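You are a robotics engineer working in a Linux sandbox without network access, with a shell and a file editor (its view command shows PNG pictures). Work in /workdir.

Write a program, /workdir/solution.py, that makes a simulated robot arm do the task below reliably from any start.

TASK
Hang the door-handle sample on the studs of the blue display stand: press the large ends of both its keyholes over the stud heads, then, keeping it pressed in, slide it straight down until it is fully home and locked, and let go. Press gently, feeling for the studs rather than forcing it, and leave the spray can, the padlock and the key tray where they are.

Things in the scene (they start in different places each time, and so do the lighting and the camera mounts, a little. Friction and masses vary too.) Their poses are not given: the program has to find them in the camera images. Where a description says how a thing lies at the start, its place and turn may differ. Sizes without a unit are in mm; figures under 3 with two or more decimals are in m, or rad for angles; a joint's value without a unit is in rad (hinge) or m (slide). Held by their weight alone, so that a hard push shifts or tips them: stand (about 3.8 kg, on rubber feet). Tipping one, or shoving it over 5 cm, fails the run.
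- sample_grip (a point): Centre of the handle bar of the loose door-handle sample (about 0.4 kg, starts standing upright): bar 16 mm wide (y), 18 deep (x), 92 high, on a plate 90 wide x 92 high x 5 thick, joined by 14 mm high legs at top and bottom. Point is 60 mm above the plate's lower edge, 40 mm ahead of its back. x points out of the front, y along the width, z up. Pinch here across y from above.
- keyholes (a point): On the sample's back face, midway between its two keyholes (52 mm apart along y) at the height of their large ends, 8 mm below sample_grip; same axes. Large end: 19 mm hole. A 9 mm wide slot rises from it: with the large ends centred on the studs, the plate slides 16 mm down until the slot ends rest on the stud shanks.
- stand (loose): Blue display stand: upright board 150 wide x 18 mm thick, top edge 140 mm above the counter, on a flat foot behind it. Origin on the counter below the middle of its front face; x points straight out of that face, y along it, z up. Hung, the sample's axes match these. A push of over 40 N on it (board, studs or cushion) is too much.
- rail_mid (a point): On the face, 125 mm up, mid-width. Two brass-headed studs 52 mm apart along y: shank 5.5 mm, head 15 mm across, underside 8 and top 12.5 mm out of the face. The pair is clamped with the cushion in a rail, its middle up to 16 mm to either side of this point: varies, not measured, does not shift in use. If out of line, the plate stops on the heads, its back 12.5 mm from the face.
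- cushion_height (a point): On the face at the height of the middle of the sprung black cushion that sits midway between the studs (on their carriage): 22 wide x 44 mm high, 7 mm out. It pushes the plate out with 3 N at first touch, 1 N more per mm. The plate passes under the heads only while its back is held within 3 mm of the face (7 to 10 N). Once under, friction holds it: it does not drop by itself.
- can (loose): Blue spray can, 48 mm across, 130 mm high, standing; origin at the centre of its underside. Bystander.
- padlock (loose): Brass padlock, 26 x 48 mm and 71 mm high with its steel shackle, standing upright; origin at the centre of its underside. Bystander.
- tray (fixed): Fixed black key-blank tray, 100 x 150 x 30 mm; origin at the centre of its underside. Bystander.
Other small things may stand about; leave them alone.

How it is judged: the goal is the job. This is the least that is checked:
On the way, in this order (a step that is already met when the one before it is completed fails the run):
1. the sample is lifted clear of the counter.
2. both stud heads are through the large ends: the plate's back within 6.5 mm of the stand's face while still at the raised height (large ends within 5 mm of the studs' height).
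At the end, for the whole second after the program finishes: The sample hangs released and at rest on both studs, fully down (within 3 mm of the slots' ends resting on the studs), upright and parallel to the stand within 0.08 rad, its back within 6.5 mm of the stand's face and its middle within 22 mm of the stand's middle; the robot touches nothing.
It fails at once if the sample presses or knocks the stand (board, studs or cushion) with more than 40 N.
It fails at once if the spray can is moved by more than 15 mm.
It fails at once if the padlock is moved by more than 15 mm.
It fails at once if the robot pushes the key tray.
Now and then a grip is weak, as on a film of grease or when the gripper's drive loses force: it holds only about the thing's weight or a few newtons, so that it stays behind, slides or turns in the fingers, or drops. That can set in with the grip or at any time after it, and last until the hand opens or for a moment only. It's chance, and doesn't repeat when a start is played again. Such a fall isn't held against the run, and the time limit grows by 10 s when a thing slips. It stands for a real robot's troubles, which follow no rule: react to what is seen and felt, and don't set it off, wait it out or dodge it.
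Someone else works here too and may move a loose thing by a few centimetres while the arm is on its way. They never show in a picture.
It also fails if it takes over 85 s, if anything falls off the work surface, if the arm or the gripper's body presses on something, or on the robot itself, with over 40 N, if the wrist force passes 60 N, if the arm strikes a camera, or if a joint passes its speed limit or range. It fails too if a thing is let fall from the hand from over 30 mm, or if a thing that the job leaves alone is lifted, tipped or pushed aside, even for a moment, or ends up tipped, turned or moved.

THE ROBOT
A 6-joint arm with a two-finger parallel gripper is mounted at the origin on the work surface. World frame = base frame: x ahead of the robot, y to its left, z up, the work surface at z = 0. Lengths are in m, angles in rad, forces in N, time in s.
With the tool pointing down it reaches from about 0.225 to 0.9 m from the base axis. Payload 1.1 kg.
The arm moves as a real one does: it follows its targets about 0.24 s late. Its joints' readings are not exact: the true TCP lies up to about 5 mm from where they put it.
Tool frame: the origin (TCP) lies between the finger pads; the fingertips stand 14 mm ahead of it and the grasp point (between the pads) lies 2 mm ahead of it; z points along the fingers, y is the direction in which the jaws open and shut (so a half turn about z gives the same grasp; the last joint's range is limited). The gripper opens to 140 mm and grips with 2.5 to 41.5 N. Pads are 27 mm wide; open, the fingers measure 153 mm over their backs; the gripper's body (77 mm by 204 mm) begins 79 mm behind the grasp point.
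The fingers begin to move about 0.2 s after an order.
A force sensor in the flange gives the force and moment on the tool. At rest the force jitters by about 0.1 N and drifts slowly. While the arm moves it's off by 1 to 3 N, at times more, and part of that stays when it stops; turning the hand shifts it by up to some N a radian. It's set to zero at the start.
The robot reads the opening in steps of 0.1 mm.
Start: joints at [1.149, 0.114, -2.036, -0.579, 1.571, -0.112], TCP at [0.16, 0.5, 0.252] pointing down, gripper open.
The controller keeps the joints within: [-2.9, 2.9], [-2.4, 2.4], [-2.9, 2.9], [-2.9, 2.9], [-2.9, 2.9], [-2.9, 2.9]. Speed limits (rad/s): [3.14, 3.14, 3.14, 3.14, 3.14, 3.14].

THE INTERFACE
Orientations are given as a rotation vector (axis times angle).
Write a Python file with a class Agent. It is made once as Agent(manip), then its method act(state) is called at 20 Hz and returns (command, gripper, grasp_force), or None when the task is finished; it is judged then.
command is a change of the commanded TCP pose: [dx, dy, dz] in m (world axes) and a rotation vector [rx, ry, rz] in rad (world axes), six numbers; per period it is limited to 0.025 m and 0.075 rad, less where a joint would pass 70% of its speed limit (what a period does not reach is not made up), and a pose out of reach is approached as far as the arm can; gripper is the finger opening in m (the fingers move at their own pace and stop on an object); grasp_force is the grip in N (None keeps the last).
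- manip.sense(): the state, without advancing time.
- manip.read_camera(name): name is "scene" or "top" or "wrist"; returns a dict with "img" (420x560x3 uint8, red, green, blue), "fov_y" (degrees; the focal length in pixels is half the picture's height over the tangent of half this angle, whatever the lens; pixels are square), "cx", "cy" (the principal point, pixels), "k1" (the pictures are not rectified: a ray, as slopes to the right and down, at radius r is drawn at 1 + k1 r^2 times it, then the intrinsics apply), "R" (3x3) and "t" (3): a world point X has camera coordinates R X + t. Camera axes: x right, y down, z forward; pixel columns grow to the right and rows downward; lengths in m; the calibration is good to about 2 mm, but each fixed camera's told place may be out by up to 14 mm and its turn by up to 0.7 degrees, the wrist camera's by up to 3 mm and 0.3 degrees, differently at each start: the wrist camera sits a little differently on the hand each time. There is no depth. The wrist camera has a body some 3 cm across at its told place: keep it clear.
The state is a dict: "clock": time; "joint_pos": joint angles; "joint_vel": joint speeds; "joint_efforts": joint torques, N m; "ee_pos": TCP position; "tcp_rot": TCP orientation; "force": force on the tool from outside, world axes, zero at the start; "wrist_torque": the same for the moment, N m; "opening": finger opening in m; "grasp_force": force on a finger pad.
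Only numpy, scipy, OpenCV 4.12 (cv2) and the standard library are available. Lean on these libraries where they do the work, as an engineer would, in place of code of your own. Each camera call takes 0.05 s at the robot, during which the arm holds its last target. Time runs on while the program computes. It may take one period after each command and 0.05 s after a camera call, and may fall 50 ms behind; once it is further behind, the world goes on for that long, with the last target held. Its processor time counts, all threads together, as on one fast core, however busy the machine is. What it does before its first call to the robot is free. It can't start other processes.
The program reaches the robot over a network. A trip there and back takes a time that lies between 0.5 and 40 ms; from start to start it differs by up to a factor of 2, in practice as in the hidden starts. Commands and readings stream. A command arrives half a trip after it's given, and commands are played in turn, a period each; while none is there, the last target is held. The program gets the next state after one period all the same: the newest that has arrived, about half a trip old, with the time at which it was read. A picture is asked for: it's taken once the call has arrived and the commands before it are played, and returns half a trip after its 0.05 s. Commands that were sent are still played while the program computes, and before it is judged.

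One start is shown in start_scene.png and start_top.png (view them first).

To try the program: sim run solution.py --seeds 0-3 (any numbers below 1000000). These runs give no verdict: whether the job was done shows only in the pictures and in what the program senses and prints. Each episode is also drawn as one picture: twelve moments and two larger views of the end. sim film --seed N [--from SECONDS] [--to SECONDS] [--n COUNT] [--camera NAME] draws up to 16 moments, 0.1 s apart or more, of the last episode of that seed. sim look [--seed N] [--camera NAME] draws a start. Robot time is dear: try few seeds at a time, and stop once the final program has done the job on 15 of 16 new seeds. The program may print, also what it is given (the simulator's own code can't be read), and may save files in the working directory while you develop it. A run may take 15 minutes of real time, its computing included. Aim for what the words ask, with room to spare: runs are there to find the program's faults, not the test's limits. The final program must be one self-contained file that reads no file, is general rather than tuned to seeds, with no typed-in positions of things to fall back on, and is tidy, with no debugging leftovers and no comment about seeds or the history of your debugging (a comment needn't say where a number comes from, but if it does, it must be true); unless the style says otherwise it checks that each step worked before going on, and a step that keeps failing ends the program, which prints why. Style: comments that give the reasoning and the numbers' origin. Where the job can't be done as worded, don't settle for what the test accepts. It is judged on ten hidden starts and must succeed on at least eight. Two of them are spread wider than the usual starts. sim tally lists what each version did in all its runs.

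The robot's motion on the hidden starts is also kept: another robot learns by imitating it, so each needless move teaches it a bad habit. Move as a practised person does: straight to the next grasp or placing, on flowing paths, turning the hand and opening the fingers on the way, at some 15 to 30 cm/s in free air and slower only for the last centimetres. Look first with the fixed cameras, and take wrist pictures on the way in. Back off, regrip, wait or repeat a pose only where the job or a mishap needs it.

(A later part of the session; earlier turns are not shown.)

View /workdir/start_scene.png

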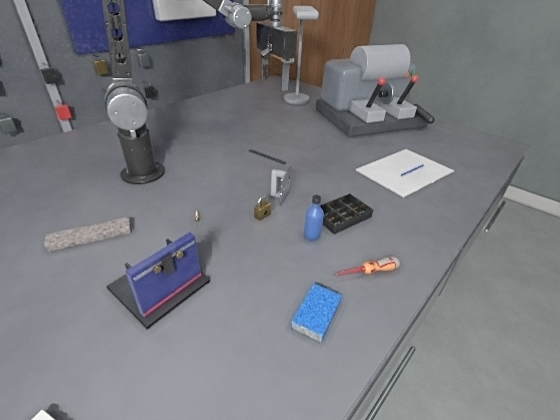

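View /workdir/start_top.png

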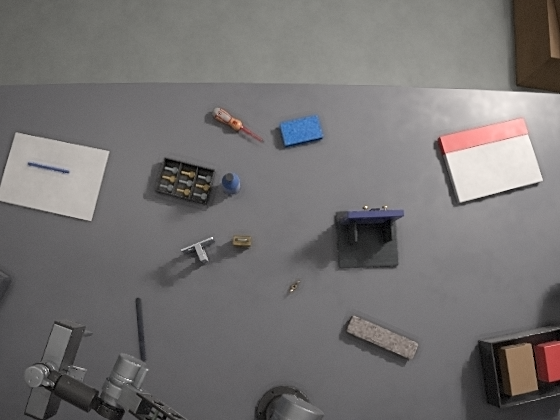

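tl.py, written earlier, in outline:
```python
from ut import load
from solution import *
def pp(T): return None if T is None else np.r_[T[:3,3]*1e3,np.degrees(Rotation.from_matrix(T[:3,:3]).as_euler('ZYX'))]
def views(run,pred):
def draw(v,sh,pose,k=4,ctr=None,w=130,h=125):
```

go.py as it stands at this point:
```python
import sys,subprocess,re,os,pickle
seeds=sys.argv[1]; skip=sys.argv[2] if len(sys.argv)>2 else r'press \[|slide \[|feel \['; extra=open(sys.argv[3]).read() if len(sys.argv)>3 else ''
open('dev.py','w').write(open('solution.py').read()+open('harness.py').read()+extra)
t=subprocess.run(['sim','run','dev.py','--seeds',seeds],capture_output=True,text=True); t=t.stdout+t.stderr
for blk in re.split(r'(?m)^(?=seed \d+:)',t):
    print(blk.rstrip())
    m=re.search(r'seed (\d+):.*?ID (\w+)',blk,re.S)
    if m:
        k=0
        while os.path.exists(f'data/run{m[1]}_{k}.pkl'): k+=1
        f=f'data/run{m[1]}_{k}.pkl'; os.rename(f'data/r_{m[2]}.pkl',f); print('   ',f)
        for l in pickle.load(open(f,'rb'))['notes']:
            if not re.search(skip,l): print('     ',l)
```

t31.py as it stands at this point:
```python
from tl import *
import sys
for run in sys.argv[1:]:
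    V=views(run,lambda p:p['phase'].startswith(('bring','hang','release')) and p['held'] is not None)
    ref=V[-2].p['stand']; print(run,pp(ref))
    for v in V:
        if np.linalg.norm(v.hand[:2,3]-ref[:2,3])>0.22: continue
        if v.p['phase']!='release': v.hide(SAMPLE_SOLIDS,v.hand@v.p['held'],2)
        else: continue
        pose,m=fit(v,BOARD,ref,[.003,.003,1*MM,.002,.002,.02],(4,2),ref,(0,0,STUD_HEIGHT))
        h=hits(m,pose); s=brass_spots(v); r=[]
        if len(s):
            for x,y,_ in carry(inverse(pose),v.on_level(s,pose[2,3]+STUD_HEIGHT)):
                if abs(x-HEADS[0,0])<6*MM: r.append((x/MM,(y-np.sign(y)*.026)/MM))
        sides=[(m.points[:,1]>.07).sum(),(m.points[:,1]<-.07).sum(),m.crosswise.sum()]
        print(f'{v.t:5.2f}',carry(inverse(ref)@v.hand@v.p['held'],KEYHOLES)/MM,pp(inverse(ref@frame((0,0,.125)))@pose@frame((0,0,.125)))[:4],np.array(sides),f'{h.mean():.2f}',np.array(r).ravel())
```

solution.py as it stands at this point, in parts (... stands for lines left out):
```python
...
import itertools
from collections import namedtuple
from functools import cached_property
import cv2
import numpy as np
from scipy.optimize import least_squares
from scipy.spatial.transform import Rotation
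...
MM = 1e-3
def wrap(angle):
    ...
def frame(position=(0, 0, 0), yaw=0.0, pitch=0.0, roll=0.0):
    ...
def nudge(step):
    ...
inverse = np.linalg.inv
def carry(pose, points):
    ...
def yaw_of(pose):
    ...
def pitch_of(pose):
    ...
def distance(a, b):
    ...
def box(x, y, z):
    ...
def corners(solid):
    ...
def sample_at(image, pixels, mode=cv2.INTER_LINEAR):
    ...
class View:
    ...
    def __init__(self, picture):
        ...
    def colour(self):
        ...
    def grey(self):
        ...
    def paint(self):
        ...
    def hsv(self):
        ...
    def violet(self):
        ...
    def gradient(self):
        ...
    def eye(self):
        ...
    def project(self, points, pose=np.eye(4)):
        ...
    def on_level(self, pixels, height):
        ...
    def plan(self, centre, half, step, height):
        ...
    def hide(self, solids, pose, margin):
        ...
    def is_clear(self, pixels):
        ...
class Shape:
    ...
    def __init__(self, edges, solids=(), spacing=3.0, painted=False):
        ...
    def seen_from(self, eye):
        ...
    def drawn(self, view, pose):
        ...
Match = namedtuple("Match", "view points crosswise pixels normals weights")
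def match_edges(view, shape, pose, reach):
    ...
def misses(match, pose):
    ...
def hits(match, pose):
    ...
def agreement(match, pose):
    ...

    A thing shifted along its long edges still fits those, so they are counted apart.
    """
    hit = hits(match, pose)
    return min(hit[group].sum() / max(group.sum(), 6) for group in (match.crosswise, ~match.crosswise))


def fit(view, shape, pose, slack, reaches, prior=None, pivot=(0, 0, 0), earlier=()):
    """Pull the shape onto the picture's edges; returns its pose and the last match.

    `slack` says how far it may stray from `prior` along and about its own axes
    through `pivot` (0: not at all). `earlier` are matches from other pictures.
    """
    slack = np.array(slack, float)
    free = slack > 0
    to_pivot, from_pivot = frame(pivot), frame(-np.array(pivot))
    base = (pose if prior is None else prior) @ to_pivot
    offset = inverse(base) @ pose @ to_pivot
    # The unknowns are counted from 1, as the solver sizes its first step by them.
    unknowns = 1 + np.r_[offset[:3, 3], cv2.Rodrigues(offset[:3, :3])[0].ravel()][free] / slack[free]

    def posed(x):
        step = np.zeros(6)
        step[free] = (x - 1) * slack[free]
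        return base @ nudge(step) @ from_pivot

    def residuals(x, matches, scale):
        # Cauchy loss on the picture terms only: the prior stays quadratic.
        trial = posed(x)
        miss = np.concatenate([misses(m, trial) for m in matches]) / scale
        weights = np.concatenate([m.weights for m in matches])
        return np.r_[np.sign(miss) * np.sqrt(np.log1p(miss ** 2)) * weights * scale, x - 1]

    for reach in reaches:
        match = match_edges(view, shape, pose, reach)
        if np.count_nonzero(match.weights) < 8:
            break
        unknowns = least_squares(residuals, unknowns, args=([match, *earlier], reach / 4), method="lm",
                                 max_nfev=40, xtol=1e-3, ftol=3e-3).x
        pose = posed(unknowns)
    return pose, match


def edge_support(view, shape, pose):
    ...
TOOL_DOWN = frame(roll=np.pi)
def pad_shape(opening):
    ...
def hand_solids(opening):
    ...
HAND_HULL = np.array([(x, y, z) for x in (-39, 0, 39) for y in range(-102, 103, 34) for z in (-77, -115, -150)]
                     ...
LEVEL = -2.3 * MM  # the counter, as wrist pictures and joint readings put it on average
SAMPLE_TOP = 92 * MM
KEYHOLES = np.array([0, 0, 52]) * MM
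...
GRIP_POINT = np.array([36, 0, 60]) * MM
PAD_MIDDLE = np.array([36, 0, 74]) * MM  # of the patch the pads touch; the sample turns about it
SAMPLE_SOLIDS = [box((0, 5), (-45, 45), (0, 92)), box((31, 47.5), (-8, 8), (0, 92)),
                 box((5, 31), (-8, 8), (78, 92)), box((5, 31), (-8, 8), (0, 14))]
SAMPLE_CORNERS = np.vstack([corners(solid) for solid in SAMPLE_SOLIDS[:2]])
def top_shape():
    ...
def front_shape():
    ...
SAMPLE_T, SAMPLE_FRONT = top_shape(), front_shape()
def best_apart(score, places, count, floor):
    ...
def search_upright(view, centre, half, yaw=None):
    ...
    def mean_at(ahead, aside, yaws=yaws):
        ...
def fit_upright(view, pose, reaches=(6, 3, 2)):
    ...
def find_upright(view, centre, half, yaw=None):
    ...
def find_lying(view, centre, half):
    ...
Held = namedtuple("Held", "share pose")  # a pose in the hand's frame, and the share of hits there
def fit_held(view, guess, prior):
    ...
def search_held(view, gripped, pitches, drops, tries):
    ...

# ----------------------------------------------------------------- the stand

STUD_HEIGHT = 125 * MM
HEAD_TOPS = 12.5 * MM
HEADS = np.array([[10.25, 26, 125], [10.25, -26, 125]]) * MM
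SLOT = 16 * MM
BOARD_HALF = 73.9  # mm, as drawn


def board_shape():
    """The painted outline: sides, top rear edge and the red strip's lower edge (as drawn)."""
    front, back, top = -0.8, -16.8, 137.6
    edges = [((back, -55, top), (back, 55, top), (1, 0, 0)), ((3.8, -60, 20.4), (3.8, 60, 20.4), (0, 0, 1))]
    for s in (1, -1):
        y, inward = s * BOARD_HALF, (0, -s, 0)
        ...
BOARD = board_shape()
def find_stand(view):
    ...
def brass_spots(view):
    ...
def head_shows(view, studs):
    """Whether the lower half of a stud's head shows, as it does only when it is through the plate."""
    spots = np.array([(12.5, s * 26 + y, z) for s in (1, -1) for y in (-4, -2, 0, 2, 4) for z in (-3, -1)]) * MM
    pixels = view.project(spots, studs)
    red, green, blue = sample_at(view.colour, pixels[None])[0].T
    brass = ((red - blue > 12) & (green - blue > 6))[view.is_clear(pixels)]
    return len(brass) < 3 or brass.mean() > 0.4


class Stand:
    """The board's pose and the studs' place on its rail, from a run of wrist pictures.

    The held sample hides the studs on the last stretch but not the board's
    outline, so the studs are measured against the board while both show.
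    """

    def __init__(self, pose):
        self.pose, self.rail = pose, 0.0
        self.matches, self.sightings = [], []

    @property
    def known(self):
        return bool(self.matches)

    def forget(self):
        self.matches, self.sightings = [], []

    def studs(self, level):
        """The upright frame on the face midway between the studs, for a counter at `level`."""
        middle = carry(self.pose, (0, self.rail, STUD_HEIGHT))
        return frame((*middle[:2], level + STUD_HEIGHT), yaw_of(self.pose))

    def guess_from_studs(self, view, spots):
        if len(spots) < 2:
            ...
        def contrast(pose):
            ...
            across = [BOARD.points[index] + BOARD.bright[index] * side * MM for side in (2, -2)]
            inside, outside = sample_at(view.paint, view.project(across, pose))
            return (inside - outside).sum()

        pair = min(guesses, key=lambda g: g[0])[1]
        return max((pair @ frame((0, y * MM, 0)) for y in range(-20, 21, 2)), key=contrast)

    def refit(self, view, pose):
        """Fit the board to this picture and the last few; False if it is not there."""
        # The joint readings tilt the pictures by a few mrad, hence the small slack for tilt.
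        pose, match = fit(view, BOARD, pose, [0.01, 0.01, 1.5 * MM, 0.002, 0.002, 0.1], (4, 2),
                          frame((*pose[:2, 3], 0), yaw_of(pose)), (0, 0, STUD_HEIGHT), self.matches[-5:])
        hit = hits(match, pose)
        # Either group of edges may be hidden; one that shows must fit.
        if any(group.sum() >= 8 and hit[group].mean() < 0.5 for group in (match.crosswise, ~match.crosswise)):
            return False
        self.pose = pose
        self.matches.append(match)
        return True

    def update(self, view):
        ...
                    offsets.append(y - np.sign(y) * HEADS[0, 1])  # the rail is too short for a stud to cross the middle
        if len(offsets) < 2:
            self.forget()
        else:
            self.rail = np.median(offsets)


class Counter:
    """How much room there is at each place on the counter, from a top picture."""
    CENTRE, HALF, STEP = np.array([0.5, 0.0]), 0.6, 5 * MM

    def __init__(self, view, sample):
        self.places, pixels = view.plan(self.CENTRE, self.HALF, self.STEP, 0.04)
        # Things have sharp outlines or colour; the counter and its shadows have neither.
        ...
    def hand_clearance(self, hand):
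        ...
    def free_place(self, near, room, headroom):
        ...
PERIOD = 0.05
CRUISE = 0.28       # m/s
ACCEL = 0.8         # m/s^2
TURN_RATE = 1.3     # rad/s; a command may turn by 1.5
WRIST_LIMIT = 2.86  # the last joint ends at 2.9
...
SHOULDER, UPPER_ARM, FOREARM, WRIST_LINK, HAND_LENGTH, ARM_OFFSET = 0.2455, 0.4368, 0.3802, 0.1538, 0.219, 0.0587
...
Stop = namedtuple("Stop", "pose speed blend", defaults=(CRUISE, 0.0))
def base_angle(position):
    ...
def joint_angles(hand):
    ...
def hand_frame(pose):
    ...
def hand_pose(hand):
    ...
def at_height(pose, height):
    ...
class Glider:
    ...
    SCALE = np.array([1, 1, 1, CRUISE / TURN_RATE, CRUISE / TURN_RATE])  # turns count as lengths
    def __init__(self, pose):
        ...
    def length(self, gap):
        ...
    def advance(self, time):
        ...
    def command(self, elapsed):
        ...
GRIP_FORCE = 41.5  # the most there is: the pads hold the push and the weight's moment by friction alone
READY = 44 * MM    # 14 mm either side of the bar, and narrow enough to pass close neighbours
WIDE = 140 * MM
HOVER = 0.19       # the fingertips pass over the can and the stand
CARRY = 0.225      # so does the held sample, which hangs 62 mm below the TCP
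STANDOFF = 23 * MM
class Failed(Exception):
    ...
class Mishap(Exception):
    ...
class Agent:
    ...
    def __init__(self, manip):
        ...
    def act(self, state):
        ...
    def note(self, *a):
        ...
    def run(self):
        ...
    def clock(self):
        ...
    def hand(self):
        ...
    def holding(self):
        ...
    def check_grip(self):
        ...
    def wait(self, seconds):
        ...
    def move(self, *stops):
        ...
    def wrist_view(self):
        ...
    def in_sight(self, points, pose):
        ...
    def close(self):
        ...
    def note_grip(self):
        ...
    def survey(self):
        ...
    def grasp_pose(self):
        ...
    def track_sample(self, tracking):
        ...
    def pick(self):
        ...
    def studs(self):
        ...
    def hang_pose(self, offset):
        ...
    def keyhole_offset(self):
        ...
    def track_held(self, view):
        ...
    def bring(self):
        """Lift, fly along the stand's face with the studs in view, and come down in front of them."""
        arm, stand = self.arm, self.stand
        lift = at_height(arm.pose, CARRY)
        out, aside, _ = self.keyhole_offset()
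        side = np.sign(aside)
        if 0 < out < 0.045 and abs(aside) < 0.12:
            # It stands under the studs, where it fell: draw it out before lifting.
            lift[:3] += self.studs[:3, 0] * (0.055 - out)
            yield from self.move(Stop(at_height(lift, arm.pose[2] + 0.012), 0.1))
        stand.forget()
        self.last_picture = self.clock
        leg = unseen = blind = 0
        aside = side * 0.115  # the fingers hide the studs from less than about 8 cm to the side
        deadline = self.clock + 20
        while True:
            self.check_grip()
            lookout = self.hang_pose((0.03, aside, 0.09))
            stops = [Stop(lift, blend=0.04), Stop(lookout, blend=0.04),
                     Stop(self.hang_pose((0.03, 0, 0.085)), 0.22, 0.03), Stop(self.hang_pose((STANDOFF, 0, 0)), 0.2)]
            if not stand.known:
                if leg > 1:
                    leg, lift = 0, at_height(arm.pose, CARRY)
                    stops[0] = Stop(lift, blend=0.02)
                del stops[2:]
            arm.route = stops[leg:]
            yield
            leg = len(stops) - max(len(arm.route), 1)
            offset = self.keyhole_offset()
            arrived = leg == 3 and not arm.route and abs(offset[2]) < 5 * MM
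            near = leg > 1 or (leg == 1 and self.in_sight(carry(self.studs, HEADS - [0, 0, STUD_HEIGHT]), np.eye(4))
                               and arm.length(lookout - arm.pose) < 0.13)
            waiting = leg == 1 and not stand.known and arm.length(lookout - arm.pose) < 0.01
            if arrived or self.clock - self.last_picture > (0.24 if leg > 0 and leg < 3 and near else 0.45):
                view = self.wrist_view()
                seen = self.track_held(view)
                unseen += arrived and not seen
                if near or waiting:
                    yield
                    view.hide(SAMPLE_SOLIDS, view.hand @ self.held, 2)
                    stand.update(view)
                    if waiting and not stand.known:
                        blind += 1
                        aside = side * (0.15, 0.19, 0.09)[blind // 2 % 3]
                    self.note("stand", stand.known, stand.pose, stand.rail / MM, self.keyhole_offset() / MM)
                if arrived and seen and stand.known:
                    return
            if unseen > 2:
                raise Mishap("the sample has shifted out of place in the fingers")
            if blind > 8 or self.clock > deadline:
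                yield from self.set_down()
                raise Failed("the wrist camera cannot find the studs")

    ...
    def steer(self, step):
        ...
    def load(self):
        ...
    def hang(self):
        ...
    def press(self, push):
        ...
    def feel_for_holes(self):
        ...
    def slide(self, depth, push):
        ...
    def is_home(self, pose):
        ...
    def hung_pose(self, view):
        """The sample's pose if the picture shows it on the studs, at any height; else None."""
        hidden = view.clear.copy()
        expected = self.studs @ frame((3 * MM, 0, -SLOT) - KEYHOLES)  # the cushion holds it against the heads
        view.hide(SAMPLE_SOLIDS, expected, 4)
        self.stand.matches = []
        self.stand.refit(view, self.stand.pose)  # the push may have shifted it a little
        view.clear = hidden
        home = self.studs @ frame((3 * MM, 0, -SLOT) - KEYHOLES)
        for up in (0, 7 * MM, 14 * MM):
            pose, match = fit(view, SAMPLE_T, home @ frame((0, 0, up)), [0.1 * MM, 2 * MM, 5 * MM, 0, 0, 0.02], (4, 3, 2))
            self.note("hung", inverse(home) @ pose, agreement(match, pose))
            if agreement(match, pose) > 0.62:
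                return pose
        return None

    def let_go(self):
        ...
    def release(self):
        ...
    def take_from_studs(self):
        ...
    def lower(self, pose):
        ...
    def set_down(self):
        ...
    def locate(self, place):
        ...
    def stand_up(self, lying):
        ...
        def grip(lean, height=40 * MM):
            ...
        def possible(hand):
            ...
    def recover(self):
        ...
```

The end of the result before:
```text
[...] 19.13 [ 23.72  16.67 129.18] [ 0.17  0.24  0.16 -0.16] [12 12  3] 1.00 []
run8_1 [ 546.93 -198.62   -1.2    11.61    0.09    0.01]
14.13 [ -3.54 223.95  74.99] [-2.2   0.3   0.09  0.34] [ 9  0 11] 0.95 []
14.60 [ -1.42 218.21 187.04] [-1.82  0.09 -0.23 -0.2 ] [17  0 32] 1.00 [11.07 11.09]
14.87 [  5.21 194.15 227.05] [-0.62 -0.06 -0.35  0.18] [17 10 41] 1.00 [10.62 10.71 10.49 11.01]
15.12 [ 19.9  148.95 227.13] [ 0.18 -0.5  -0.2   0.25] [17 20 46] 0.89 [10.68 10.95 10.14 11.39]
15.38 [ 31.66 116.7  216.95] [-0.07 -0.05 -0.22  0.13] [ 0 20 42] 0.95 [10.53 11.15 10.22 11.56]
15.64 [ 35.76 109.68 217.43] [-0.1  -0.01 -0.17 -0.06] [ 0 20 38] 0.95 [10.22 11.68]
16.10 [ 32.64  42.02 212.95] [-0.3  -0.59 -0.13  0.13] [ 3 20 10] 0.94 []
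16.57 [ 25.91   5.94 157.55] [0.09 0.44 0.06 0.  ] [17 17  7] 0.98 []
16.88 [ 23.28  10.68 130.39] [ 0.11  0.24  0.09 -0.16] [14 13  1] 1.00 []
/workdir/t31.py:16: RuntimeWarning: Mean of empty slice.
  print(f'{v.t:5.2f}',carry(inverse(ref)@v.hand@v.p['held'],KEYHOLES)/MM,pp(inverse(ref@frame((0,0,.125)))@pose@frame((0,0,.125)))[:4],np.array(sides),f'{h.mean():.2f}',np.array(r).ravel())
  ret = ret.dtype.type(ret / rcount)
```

```bash
cd /workdir && cp solution.py v2.py && python3 - <<'E'
s=open('solution.py').read()
def rep(a,b,n=1):
    global s
    assert s.count(a)==n,(a,s.count(a)); s=s.replace(a,b)
rep('pivot=(0, 0, 0), earlier=()):','pivot=(0, 0, 0)):')
rep('''through `pivot` (0: not at all). `earlier` are matches from other pictures.
''','''through `pivot` (0: not at all).
''')
rep('''    def residuals(x, matches, scale):
        # Cauchy loss on the picture terms only: the prior stays quadratic.
        trial = posed(x)
        miss = np.concatenate([misses(m, trial) for m in matches]) / scale
        weights = np.concatenate([m.weights for m in matches])
        return np.r_[np.sign(miss) * np.sqrt(np.log1p(miss ** 2)) * weights * scale, x - 1]
''','''    def residuals(x, match, scale):
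        # Cauchy loss on the picture terms only: the prior stays quadratic.
        miss = misses(match, posed(x)) / scale
        return np.r_[np.sign(miss) * np.sqrt(np.log1p(miss ** 2)) * match.weights * scale, x - 1]
''')
rep('args=([match, *earlier], reach / 4)','args=(match, reach / 4)')
rep('''    The held sample hides the studs on the last stretch but not the board's
    outline, so the studs are measured against the board while both show.
    """

    def __init__(self, pose):
        self.pose, self.rail = pose, 0.0
        self.matches, self.sightings = [], []

    @property
    def known(self):
        return bool(self.matches)

    def forget(self):
        self.matches, self.sightings = [], []
''','''    The held sample hides the studs on the last stretch but not the board's
    outline, so the studs are measured against the board while both show. The
    board's pose is always the latest picture's, because the error in the
    joint readings changes by a mm or two as the arm moves.
    """

    def __init__(self, pose):
        self.pose, self.rail = pose, 0.0
        self.sightings = []  # of the rail's offset, one for each stud in each picture

    @property
    def known(self):
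        return len(self.sightings) > 1

    def forget(self):
        self.sightings = []
''')
a=s.index('    def refit(self'); b=s.index('class Counter')
s=s[:a]+'''    def refit(self, view, pose, slack):
        """Fit the board within about `slack` of this pose; False if it is not there."""
        # The joint readings tilt the pictures by a few mrad, hence the small slack for tilt.
        pose, match = fit(view, BOARD, pose, [slack, slack, MM, 0.002, 0.002, slack / 0.15], (5, 3, 2),
                          frame((*pose[:2, 3], LEVEL / 2), yaw_of(pose)), (0, 0, STUD_HEIGHT))
        hit = hits(match, pose)
        # Either group of edges may be hidden; one that shows must fit.
        if any(group.sum() >= 8 and hit[group].mean() < 0.5 for group in (match.crosswise, ~match.crosswise)):
            return False
        self.pose = pose
        return True

    def update(self, view):
        spots = brass_spots(view)
        if not (self.known and self.refit(view, self.pose, 3 * MM)):
            self.forget()  # not seen yet, or moved since
            guess = self.guess_from_studs(view, spots)
            if guess is None or not self.refit(view, guess, 10 * MM):
                return
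        if len(spots):
            for x, y, _ in carry(inverse(self.pose), view.on_level(spots, self.pose[2, 3] + STUD_HEIGHT)):
                if abs(x - HEADS[0, 0]) < 4 * MM and 6 * MM < abs(y) < 46 * MM:
                    # The rail is too short for a stud to cross the middle.
                    self.sightings.append(y - np.sign(y) * HEADS[0, 1])
                    self.rail = np.median(self.sightings)


'''+s[b:]
rep('''        self.stand.matches = []
        self.stand.refit(view, self.stand.pose) ''','''        self.stand.refit(view, self.stand.pose, 3 * MM) ''')
open('solution.py','w').write(s)
E
cat > t32.py <<'E'
from tl import *
import sys
for run in sys.argv[1:]:
    V=views(run,lambda p:p['phase'].startswith(('bring','hang')) and p['held'] is not None)
    ref=V[-2].p['stand']; print(run,pp(ref)); S=Stand(V[0].p['stand'])
    for v in V:
        if np.linalg.norm(v.hand[:2,3]-ref[:2,3])>0.22: continue
        v.hide(SAMPLE_SOLIDS,v.hand@v.p['held'],2)
        S.update(v)
        print(f'{v.t:5.2f}',S.known,carry(inverse(S.studs(LEVEL))@v.hand@v.p['held'],KEYHOLES)/MM,pp(inverse(ref@frame((0,0,.125)))@S.pose@frame((0,0,.125)))[:4],round(S.rail/MM,2),round(S.pose[2,3]/MM,1))
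E
python3 t32.py run9_0 run10_0 run11_0 run12_0 run6_1 run8_1
```

```text
run9_0 [ 572.15 -144.77   -1.22   10.91   -0.01    0.01]
 5.88 False [ -6.38 170.79  99.15] [18.86  3.49  1.22 -0.9 ] 0.0 0.0
 6.34 False [  7.9  140.28  94.04] [18.86  3.49  1.22 -0.9 ] 0.0 0.0
 6.61 True [ 41.13 121.75  90.38] [-0.13  1.45  0.06  0.13] 5.72 -1.2
 6.88 True [ 47.76 113.89  88.8 ] [0.4  0.75 0.13 0.04] 6.08 -1.1
 7.13 True [46.16 89.36 89.07] [0.31 0.21 0.12 0.13] 6.14 -1.1
 7.60 True [31.91  4.2  69.45] [-0.46 -0.13 -0.1   0.14] 6.14 -1.3
 8.07 True [23.66 -1.38  6.29] [-0.79  0.41  0.05  0.12] 6.14 -1.2
 8.22 True [24.22 -0.41  2.54] [-0.75  0.33  0.05  0.16] 6.14 -1.2
 9.93 True [ 2.54 -0.79  0.32] [-1.09  0.67  0.13  0.23] 6.14 -1.1
run10_0 [ 651.72 -262.17   -1.17  -13.6     0.07    0.01]
 9.24 False [-28.7  195.17 101.9 ] [ 0.44  5.25  1.17 -0.32] 0.0 0.0
 9.51 True [ 11.08 147.53  93.36] [-0.04  0.1  -0.19 -0.01] 0.01 -1.4
 9.78 True [ 28.07 123.97  90.42] [-0.02  0.02 -0.13 -0.03] 0.11 -1.3
10.04 True [30.82 98.   90.31] [-0.11 -0.01 -0.08 -0.03] 0.11 -1.2
10.51 True [31.02  3.01 78.65] [-0.42 -0.11  0.35 -0.2 ] 0.11 -0.8
10.97 True [24.67 -4.05 13.44] [-0.5   0.02  0.18 -0.06] 0.11 -1.0
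11.14 True [23.47  0.1   2.75] [-0.52  0.04  0.05  0.06] 0.11 -1.1
12.81 True [ 3.64 -0.66  0.31] [-0.68 -0.07  0.39 -0.17] 0.11 -0.8
run11_0 [ 416.72 -148.84   -1.25  -18.75    0.07    0.01]
 5.79 False [-15.08 170.44  97.32] [-9.41 -3.35  1.24  2.05] 0.0 0.0
 6.25 False [ -7.02 143.4   94.66] [-9.41 -3.35  1.24  2.05] 0.0 0.0
 6.72 False [  5.98 126.8   91.86] [-9.41 -3.35  1.24  2.05] 0.0 0.0
 6.98 True [  3.49 129.38  90.33] [-0.94 -0.26 -0.08 -0.56] -11.5 -1.3
 7.24 True [ 12.13 125.48  89.47] [-0.47 -0.39 -0.35 -0.17] -11.41 -1.6
 7.50 True [ 18.35 103.29  90.03] [-0.01 -1.29 -0.23 -0.03] -11.51 -1.5
 7.97 True [29.02 11.05 79.21] [ 0.06 -1.23 -0.03  0.02] -11.51 -1.3
 8.43 True [24.48 -4.97 14.8 ] [-0.61  0.68  0.18 -0.24] -11.51 -1.1
 8.89 True [22.56 -1.04 20.09] [-1.35  0.98  0.14 -0.27] -11.51 -1.1
 9.15 True [24.25  1.51 69.21] [-1.29  1.32  0.28  0.04] -11.51 -1.0
 9.42 True [ 26.73  30.02 112.08] [-0.56  1.75  0.08 -0.03] -11.51 -1.2
 9.68 True [ 27.67  78.75 112.2 ] [ 0.4   2.37 -0.07  0.19] -11.6 -1.3
 9.93 True [ 29.26 109.76  94.67] [-0.03  1.27 -0.22  0.1 ] -11.84 -1.5
10.19 True [ 29.49 135.18  90.97] [0.01 1.04 0.15 0.08] -11.77 -1.1
10.46 True [ 30.56 140.13  91.44] [-0.07 -0.76 -0.1   0.01] -11.77 -1.4
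10.72 True [30.95 98.01 89.7 ] [-0.21 -1.19 -0.19  0.04] -11.81 -1.4
11.18 True [30.56  6.48 73.85] [ 0.   -1.15  0.09  0.05] -11.81 -1.2
11.64 True [23.99 -3.57 10.34] [-0.32  0.97  0.17  0.31] -11.81 -1.1
11.91 True [23.24 -0.92  2.64] [-0.48  0.96  0.11  0.3 ] -11.81 -1.1
13.72 True [ 2.62 -0.91  1.03] [-0.73  0.82  0.18  0.1 ] -11.81 -1.1
run12_0 [ 443.27 -222.6     0.46  -12.77   -0.01    0.01]
 6.80 False [ 39.41 151.23  93.88] [ 1.71 10.87 -0.47 -1.  ] 0.0 0.0
 7.07 True [ 35.   138.63  90.98] [-0.23 -0.59 -1.44 -0.02] -5.01 -1.0
 7.33 True [ 34.   131.66  90.58] [-0.51 -1.16 -1.34 -0.1 ] -4.47 -0.9
 7.58 True [ 33.63 108.58  90.1 ] [-0.53 -1.2  -1.43 -0.17] -4.45 -1.0
 8.05 True [30.57  9.75 82.38] [-0.32  0.19 -1.38  0.24] -4.45 -0.9
 8.52 True [25.47 -8.39 22.27] [-0.97  0.54 -1.57  0.02] -4.45 -1.1
 8.72 True [23.45 -2.36  4.31] [-0.49  0.59 -1.42  0.65] -4.45 -1.0
10.43 True [ 2.2  -1.4   0.24] [-0.54  0.53 -1.41  0.5 ] -4.45 -1.0
run6_1 [ 521.71 -116.25   -1.17   -4.69   -0.02    0.  ]
 5.17 False [-12.79 218.28 102.96] [ 5.61 -6.33  1.17  0.1 ] 0.0 0.0
 5.43 True [ 16.44 134.36  96.6 ] [ 0.72  0.57 -0.15  0.07] 14.84 -1.3
 5.70 True [30.08 99.86 92.55] [1.   0.36 0.21 0.04] 14.97 -1.0
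 6.16 True [32.79 24.09 87.6 ] [ 0.38  0.13 -0.03 -0.11] 14.97 -1.2
 6.62 True [25.4  -3.52 25.57] [ 0.13  0.25  0.21 -0.01] 14.97 -1.0
 6.84 True [23.96 -0.32  6.69] [-0.01  0.23  0.07 -0.07] 14.97 -1.1
16.68 True [ 120.77 -108.35  -39.09] [-0.01  0.23  0.07 -0.07] 14.97 -1.1
17.15 True [ 112.23 -109.79   75.08] [ 0.84  0.24 -0.04  0.05] 14.97 -1.2
17.46 True [  71.8  -111.16  112.25] [ 0.38 -0.62 -0.02 -0.07] 15.48 -1.2
17.73 True [  36.   -112.22  100.43] [0.05 0.05 0.09 0.02] 15.44 -1.1
17.99 True [ 26.94 -92.09  86.21] [-0.07 -0.1   0.03 -0.1 ] 15.44 -1.1
18.46 True [30.47 -4.06 75.99] [ 0.2  -0.02  0.09 -0.21] 15.44 -1.1
18.92 True [24.02  4.   12.56] [-0.06  0.11  0.03 -0.04] 15.44 -1.1
19.13 True [23.46  1.08  5.28] [ 0.18  0.23  0.18 -0.19] 15.44 -1.0
run8_1 [ 546.78 -199.17   -1.77   11.63    0.06    0.01]
14.13 False [-11.87 229.56 -48.88] [ 4.52 -5.28  1.77 -1.03] 0.0 0.0
14.60 False [ -9.47 223.85  63.17] [ 4.52 -5.28  1.77 -1.03] 0.0 0.0
14.87 True [  6.7  183.37 103.16] [-0.43  0.2   0.12  0.15] 11.06 -1.6
15.12 True [ 20.51 138.37 103.22] [ 0.37 -0.11  0.21  0.18] 11.11 -1.6
15.38 True [ 32.3  105.6   93.01] [0.11 0.27 0.2  0.13] 11.24 -1.6
15.64 True [36.02 98.68 93.49] [ 0.1   0.25  0.26 -0.07] 11.28 -1.5
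16.10 True [33.29 31.2  89.  ] [-0.12 -0.03  0.44  0.09] 11.28 -1.3
16.57 True [25.98 -5.74 33.61] [0.3  0.88 0.68 0.02] 11.28 -1.1
16.88 True [23.2  -0.91  6.45] [ 0.37  0.87  0.72 -0.14] 11.28 -1.0
```

```bash
cd /workdir && python3 - <<'E'
s=open('solution.py').read()
def rep(a,b,n=1):
    global s
    assert s.count(a)==n,(a,s.count(a)); s=s.replace(a,b)
rep('LEVEL / 2), yaw_of','BOARD_LEVEL), yaw_of')
rep('''BOARD_HALF = 73.9  # mm, as drawn
''','''BOARD_HALF = 73.9  # mm, as drawn
BOARD_LEVEL = -1.2 * MM  # the stand's origin, as wrist pictures and joint readings put it on average
''')
rep('''                if arrived and seen and stand.known:
''','''                if arrived and seen and stand.known:
                    arm.pose = self.hang_pose((STANDOFF, 0, 0))
''')
open('solution.py','w').write(s)
import pickle,numpy as np
np.set_printoptions(precision=2,suppress=True,linewidth=200)
d=pickle.load(open('data/run10_0.pkl','rb'))
for l in d['log']:
    if 3<l['clock']<5: print(round(l['clock'],2),l['phase'],np.array(l['ee_pos'])*1e3,np.array(l['force']),round(l['opening']*1e3,1),round(l['grasp_force'],1))
print('\n'.join(n for n in d['notes'] if 'press [' not in n and 'slide [' not in n))
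E
```

```bash
cd /workdir && echo "('bring',0.8,99,3.0)" > weak.txt; python3 go.py 11,13 'press \[|slide \[|feel \[|held|stand |sample ' tw.py
```

```text
3.02 pick [585.78 179.43 104.63] [ 3.58  1.25 -0.44] 43.9 0.0
3.08 pick [584.8  179.11  95.27] [ 4.27  0.94 -1.03] 43.9 0.0
3.12 pick [584.23 178.9   88.14] [ 3.04  0.17 -0.62] 43.9 0.0
3.17 pick [584.42 178.88  82.29] [2.81 0.22 0.54] 43.9 0.0
3.23 pick [584.54 178.85  76.53] [3.46 0.09 0.53] 43.9 0.0
3.27 pick [584.18 178.71  71.19] [3.43 0.93 0.25] 43.9 0.0
3.33 pick [583.75 178.56  67.13] [ 3.29  1.14 -0.71] 43.9 0.0
3.38 pick [583.59 178.48  64.62] [3.68 0.84 0.09] 43.9 0.0
3.42 pick [583.7  178.48  63.32] [3.52 0.88 0.49] 43.9 0.0
3.48 pick [583.91 178.51  62.71] [3.72 1.   0.52] 43.9 0.0
3.52 pick [584.09 178.53  62.42] [3.53 0.8  0.23] 40.5 0.0
3.58 pick [584.18 178.54  62.23] [3.76 1.07 0.27] 32.2 0.0
3.62 pick [584.19 178.53  62.03] [3.63 1.14 0.56] 22.2 0.0
3.67 bring [584.2  178.52  61.91] [4.96 1.33 0.52] 15.8 41.5
3.73 bring [584.2  178.53  61.86] [2.34 0.73 3.91] 15.8 41.5
3.77 bring [584.21 178.53  61.87] [2.11 0.66 4.24] 15.8 41.5
3.83 bring [584.21 178.53  61.87] [2.28 0.87 4.04] 15.8 41.5
3.88 bring [584.16 178.45  61.85] [4.61 0.72 0.42] 15.9 17.6
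3.92 bring [583.39 178.28  62.19] [ 4.    0.84 -1.61] 15.9 15.0
3.98 bring [582.56 178.11  64.1 ] [ 4.44  1.07 -2.34] 15.9 14.7
4.03 bring [581.94 178.    68.1 ] [ 3.28  0.65 -3.2 ] 15.9 14.7
4.08 bring [581.83 177.98  74.41] [ 3.32  1.24 -3.34] 15.9 14.7
4.12 bring [581.96 177.99  82.7 ] [ 3.32  1.02 -3.56] 15.9 14.7
4.24 recover/locate [582.66 178.14 108.07] [3.18 1.63 0.1 ] 8.8 0.0
4.29 recover/locate [583.96 178.4  119.91] [3.13 1.33 1.1 ] 3.0 0.0
4.34 recover/locate [584.45 178.5  129.68] [ 3.34  0.58 -0.29] 1.0 0.0
4.39 recover/locate [583.79 178.36 139.  ] [ 3.52  0.21 -0.92] 0.4 0.0
4.44 recover/locate [583.11 178.23 150.6 ] [ 2.86 -0.51 -2.42] 0.4 0.0
4.49 recover/locate [583.28 178.26 165.14] [ 2.67  0.39 -1.69] 4.1 0.0
4.54 recover/locate [584.02 178.41 180.84] [ 3.21 -0.07  0.24] 12.3 0.0
4.59 recover/locate [584.61 178.53 195.61] [ 4.06 -1.29 -0.2 ] 22.3 0.0
4.64 recover/locate [584.75 178.56 208.39] [2.88 0.36 0.32] 32.9 0.0
4.69 recover/locate [584.57 178.53 219.05] [ 3.06 -0.01 -0.2 ] 40.2 0.0
4.74 recover/locate [584.28 178.47 227.81] [ 3.61  0.77 -0.15] 42.6 0.0
4.79 recover/locate [584.   178.41 234.9 ] [ 3.08  0.89 -0.21] 47.1 0.0
4.84 recover/locate [583.75 178.36 240.42] [4.07 0.48 0.96] 55.7 0.0
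4.89 recover/locate [583.57 178.32 244.35] [ 3.12  0.96 -0.09] 65.8 0.0
4.94 recover/locate [583.38 178.28 246.76] [ 3.78  1.15 -0.05] 76.4 0.0
4.99 recover/locate [583.17 178.24 248.06] [ 3.07  1.01 -0.6 ] 87.3 0.0
0.0 mount [-1.4  -1.35  2.66  0.    0.    0.  ] True
0.0 top [566.75 212.17  -2.3  -60.     0.     0.  ] [ 653.53 -257.23    0.    -13.92    0.      0.  ]
0.0 >> pick
2.075 sample [565.83 209.77  -2.51 -60.1    0.     0.  ] [498.85 246.13 203.17]
2.375 sample [565.86 209.27  -2.45 -60.16   0.     0.  ] [553.9  205.17 194.13]
2.6417 sample [565.72 209.03  -2.27 -60.17   0.     0.  ] [581.69 182.99 170.23]
2.9083 sample [565.61 209.01  -2.27 -60.22   0.     0.  ] [585.58 179.76 127.1 ]
3.675 closed 0.0158 41.5014
3.675 >> bring
4.125 held 0.675 [-0.13  0.02  0.15 -0.34  0.33 -0.  ]
4.2417 >> recover/locate
5.1417 locate [565.37 209.14  -2.36 -60.08   0.     0.  ]
5.1417 >> pick
5.525 sample [565.38 209.12  -2.25 -60.03   0.     0.  ] [584.45 178.9  240.71]
5.775 sample [565.12 209.17  -2.33 -60.07   0.     0.  ] [583.93 178.81 205.79]
6.0417 sample [564.9  208.99  -2.19 -59.65   0.     0.  ] [583.97 178.82 165.11]
6.3083 sample [564.66 209.12  -2.35 -59.96   0.     0.  ] [583.76 178.78 118.87]
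7.025 closed 0.0158 41.505
7.025 >> bring
7.525 held 0.961 [-0.51 -0.05  0.07  0.34 -0.14 -0.  ]
7.9917 held 0.974 [-0.3  -0.16  0.17  0.32  0.14  0.  ]
8.4583 held 0.974 [-0.37  0.04  0.45  0.61 -0.14 -0.  ]
8.925 held 0.987 [-0.52 -0.09  0.2   0.38 -0.05 -0.  ]
9.2417 held 0.974 [-0.54 -0.17  0.27  0.28 -0.01 -0.  ]
9.3583 stand False [ 653.53 -257.23    0.    -13.92    0.      0.  ] 0.0 [ -8.34 168.61  98.34]
9.5083 held 0.9091 [-0.31  0.1   0.45  0.76 -0.14 -0.  ]
9.625 stand True [ 652.01 -261.96   -0.87  -13.64    0.05    0.  ] 0.0975 [ 21.26 133.74  91.85]
9.775 held 0.961 [-0.35  0.13  0.42  0.69 -0.19 -0.  ]
9.8917 stand True [ 651.9  -262.1    -1.05  -13.64    0.05    0.  ] 0.1223 [ 29.73 115.17  90.72]
10.0417 held 0.9221 [-0.33  0.07  0.21  0.64 -0.11 -0.  ]
10.1583 stand True [ 651.87 -262.11   -1.03  -13.65    0.06    0.  ] 0.1338 [30.79 73.83 89.17]
10.5083 held 0.939 [-0.68 -0.11 -0.14 -0.56 -3.69  0.02]
10.625 stand True [ 651.77 -262.19   -1.13  -13.63    0.06    0.01] 0.2021 [30.59 -8.52 64.34]
10.975 held 0.9512 [-0.86 -0.24 -0.15 -0.78 -3.87  0.03]
11.0917 stand True [ 651.72 -262.17   -1.17  -13.6     0.07    0.01] 0.1783 [23.17 -0.74  4.76]
11.1417 held 0.9512 [-0.83 -0.17 -0.15 -0.66 -3.82  0.02]
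11.2583 stand True [ 651.69 -262.14   -1.2   -13.6     0.07    0.02] 0.1542 [23.12  0.54  2.06]
11.2583 >> hang/press
12.8083 >> hang/slide
14.125 home [  3.49  -1.   -15.4 ] [ 5.3   0.7  11.56]
14.125 >> release/let_go
14.375 >> release
15.125 hung [-0.   -1.21 -1.65 -0.04  0.    0.  ] 1.0
15.125 >>
```

```text

seed 11: ran (37.11 s, 0.28 s of it while the program computed)
  peaks (forces smoothed over 0.04 s; joint_speed as a share of its limit): {'wrist_N': 33.0, 'joint_speed': 0.58}
  printed:
    4.8 s: the sample has slipped in the fingers
    ID d06f6ecd
    data/run11_1.pkl
      0.0 mount [-1.76  0.96  0.14  0.    0.   -0.  ] True
      0.0 top [422.46 137.57  -2.3  170.     0.     0.  ] [ 406.88 -149.06    0.    -16.7     0.      0.  ]
      0.0 >> pick
      3.4 closed 0.0158 41.5067
      3.4 >> bring
      4.7667 >> recover/set_down
      5.1333 set_down 0.8254 [ -1.58  -0.57 -18.73   0.12 -47.57  -0.09]
      5.4917 >> recover/set_down/lower
      9.5417 >> recover/set_down/lower/let_go
      9.7917 >> recover/set_down/lower
      10.3917 >> recover/locate
      11.6917 locate [383.95 173.34  -3.2  117.82 -90.     0.  ]
      11.6917 >> recover/stand_up
      16.4833 closed 0.0158 41.474
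      18.6333 >> recover/stand_up/lower
      20.7833 >> recover/stand_up/lower/let_go
      21.0333 >> recover/stand_up/lower
      21.6333 >> recover/locate
      23.4333 locate [319.29 207.49  -2.34 121.59   0.     0.  ]
      23.4333 >> pick
      27.5 closed 0.0158 41.4956
      27.5 >> bring
      32.1417 >> hang/press
      33.5417 >> hang/slide
      34.75 home [  4.27  -0.84 -17.02] [ 4.02  2.08 13.88]
      34.75 >> release/let_go
      35.0 >> release
      35.75 hung [ 0.   -1.49 -2.21 -0.05  0.    0.  ] 1.0
      35.75 >> 
seed 13: ran (35.69 s, 0.28 s of it while the program computed)
  peaks (forces smoothed over 0.04 s; joint_speed as a share of its limit): {'wrist_N': 26.08, 'joint_speed': 0.5}; upsets: ['sample was moved 32 mm at 1.8 s']
  printed:
    5.0 s: the sample has slipped in the fingers
    ID 5cbbbffa
seed 11 drawn, picture: /workdir/pics/film_48_11.png
seed 13 drawn, picture: /workdir/pics/film_48_13.png
2 run
    data/run13_0.pkl
      0.0 mount [ 0.55  1.47 -2.13  0.    0.    0.  ] True
      0.0 top [ 540.65  228.41   -2.3  -105.      0.      0.  ] [ 529.42 -126.51    0.     -8.94    0.      0.  ]
      0.0 >> pick
      4.0833 closed 0.0158 41.5112
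      4.0833 >> bring
      5.05 >> recover/set_down
      5.4167 set_down 0.531 [  0.19  -0.85 -35.51   0.06 -19.17  -0.02]
      5.5833 >> recover/set_down/lower
      8.0333 >> recover/set_down/lower/let_go
      8.2833 >> recover/set_down/lower
      8.8833 >> recover/locate
      9.9333 locate [464.25 125.46  -2.97 -87.82 -90.     0.  ]
      9.9333 >> recover/stand_up
      14.7167 closed 0.0158 41.5027
      16.8667 >> recover/stand_up/lower
      19.1167 >> recover/stand_up/lower/let_go
      19.3667 >> recover/stand_up/lower
      19.9667 >> recover/locate
      21.8167 locate [392.11 236.89  -2.54 -72.31   0.     0.  ]
      21.8167 >> pick
      25.8 closed 0.0158 41.4994
      25.8 >> bring
      30.425 >> hang/press
      31.975 >> hang/slide
      33.3333 home [  2.86  -1.08 -17.45] [ 4.58  0.3  14.32]
      33.3333 >> release/let_go
      33.5833 >> release
      34.3333 hung [-0.   -1.02 -2.4  -0.21  0.    0.  ] 1.0
      34.3333 >>
```

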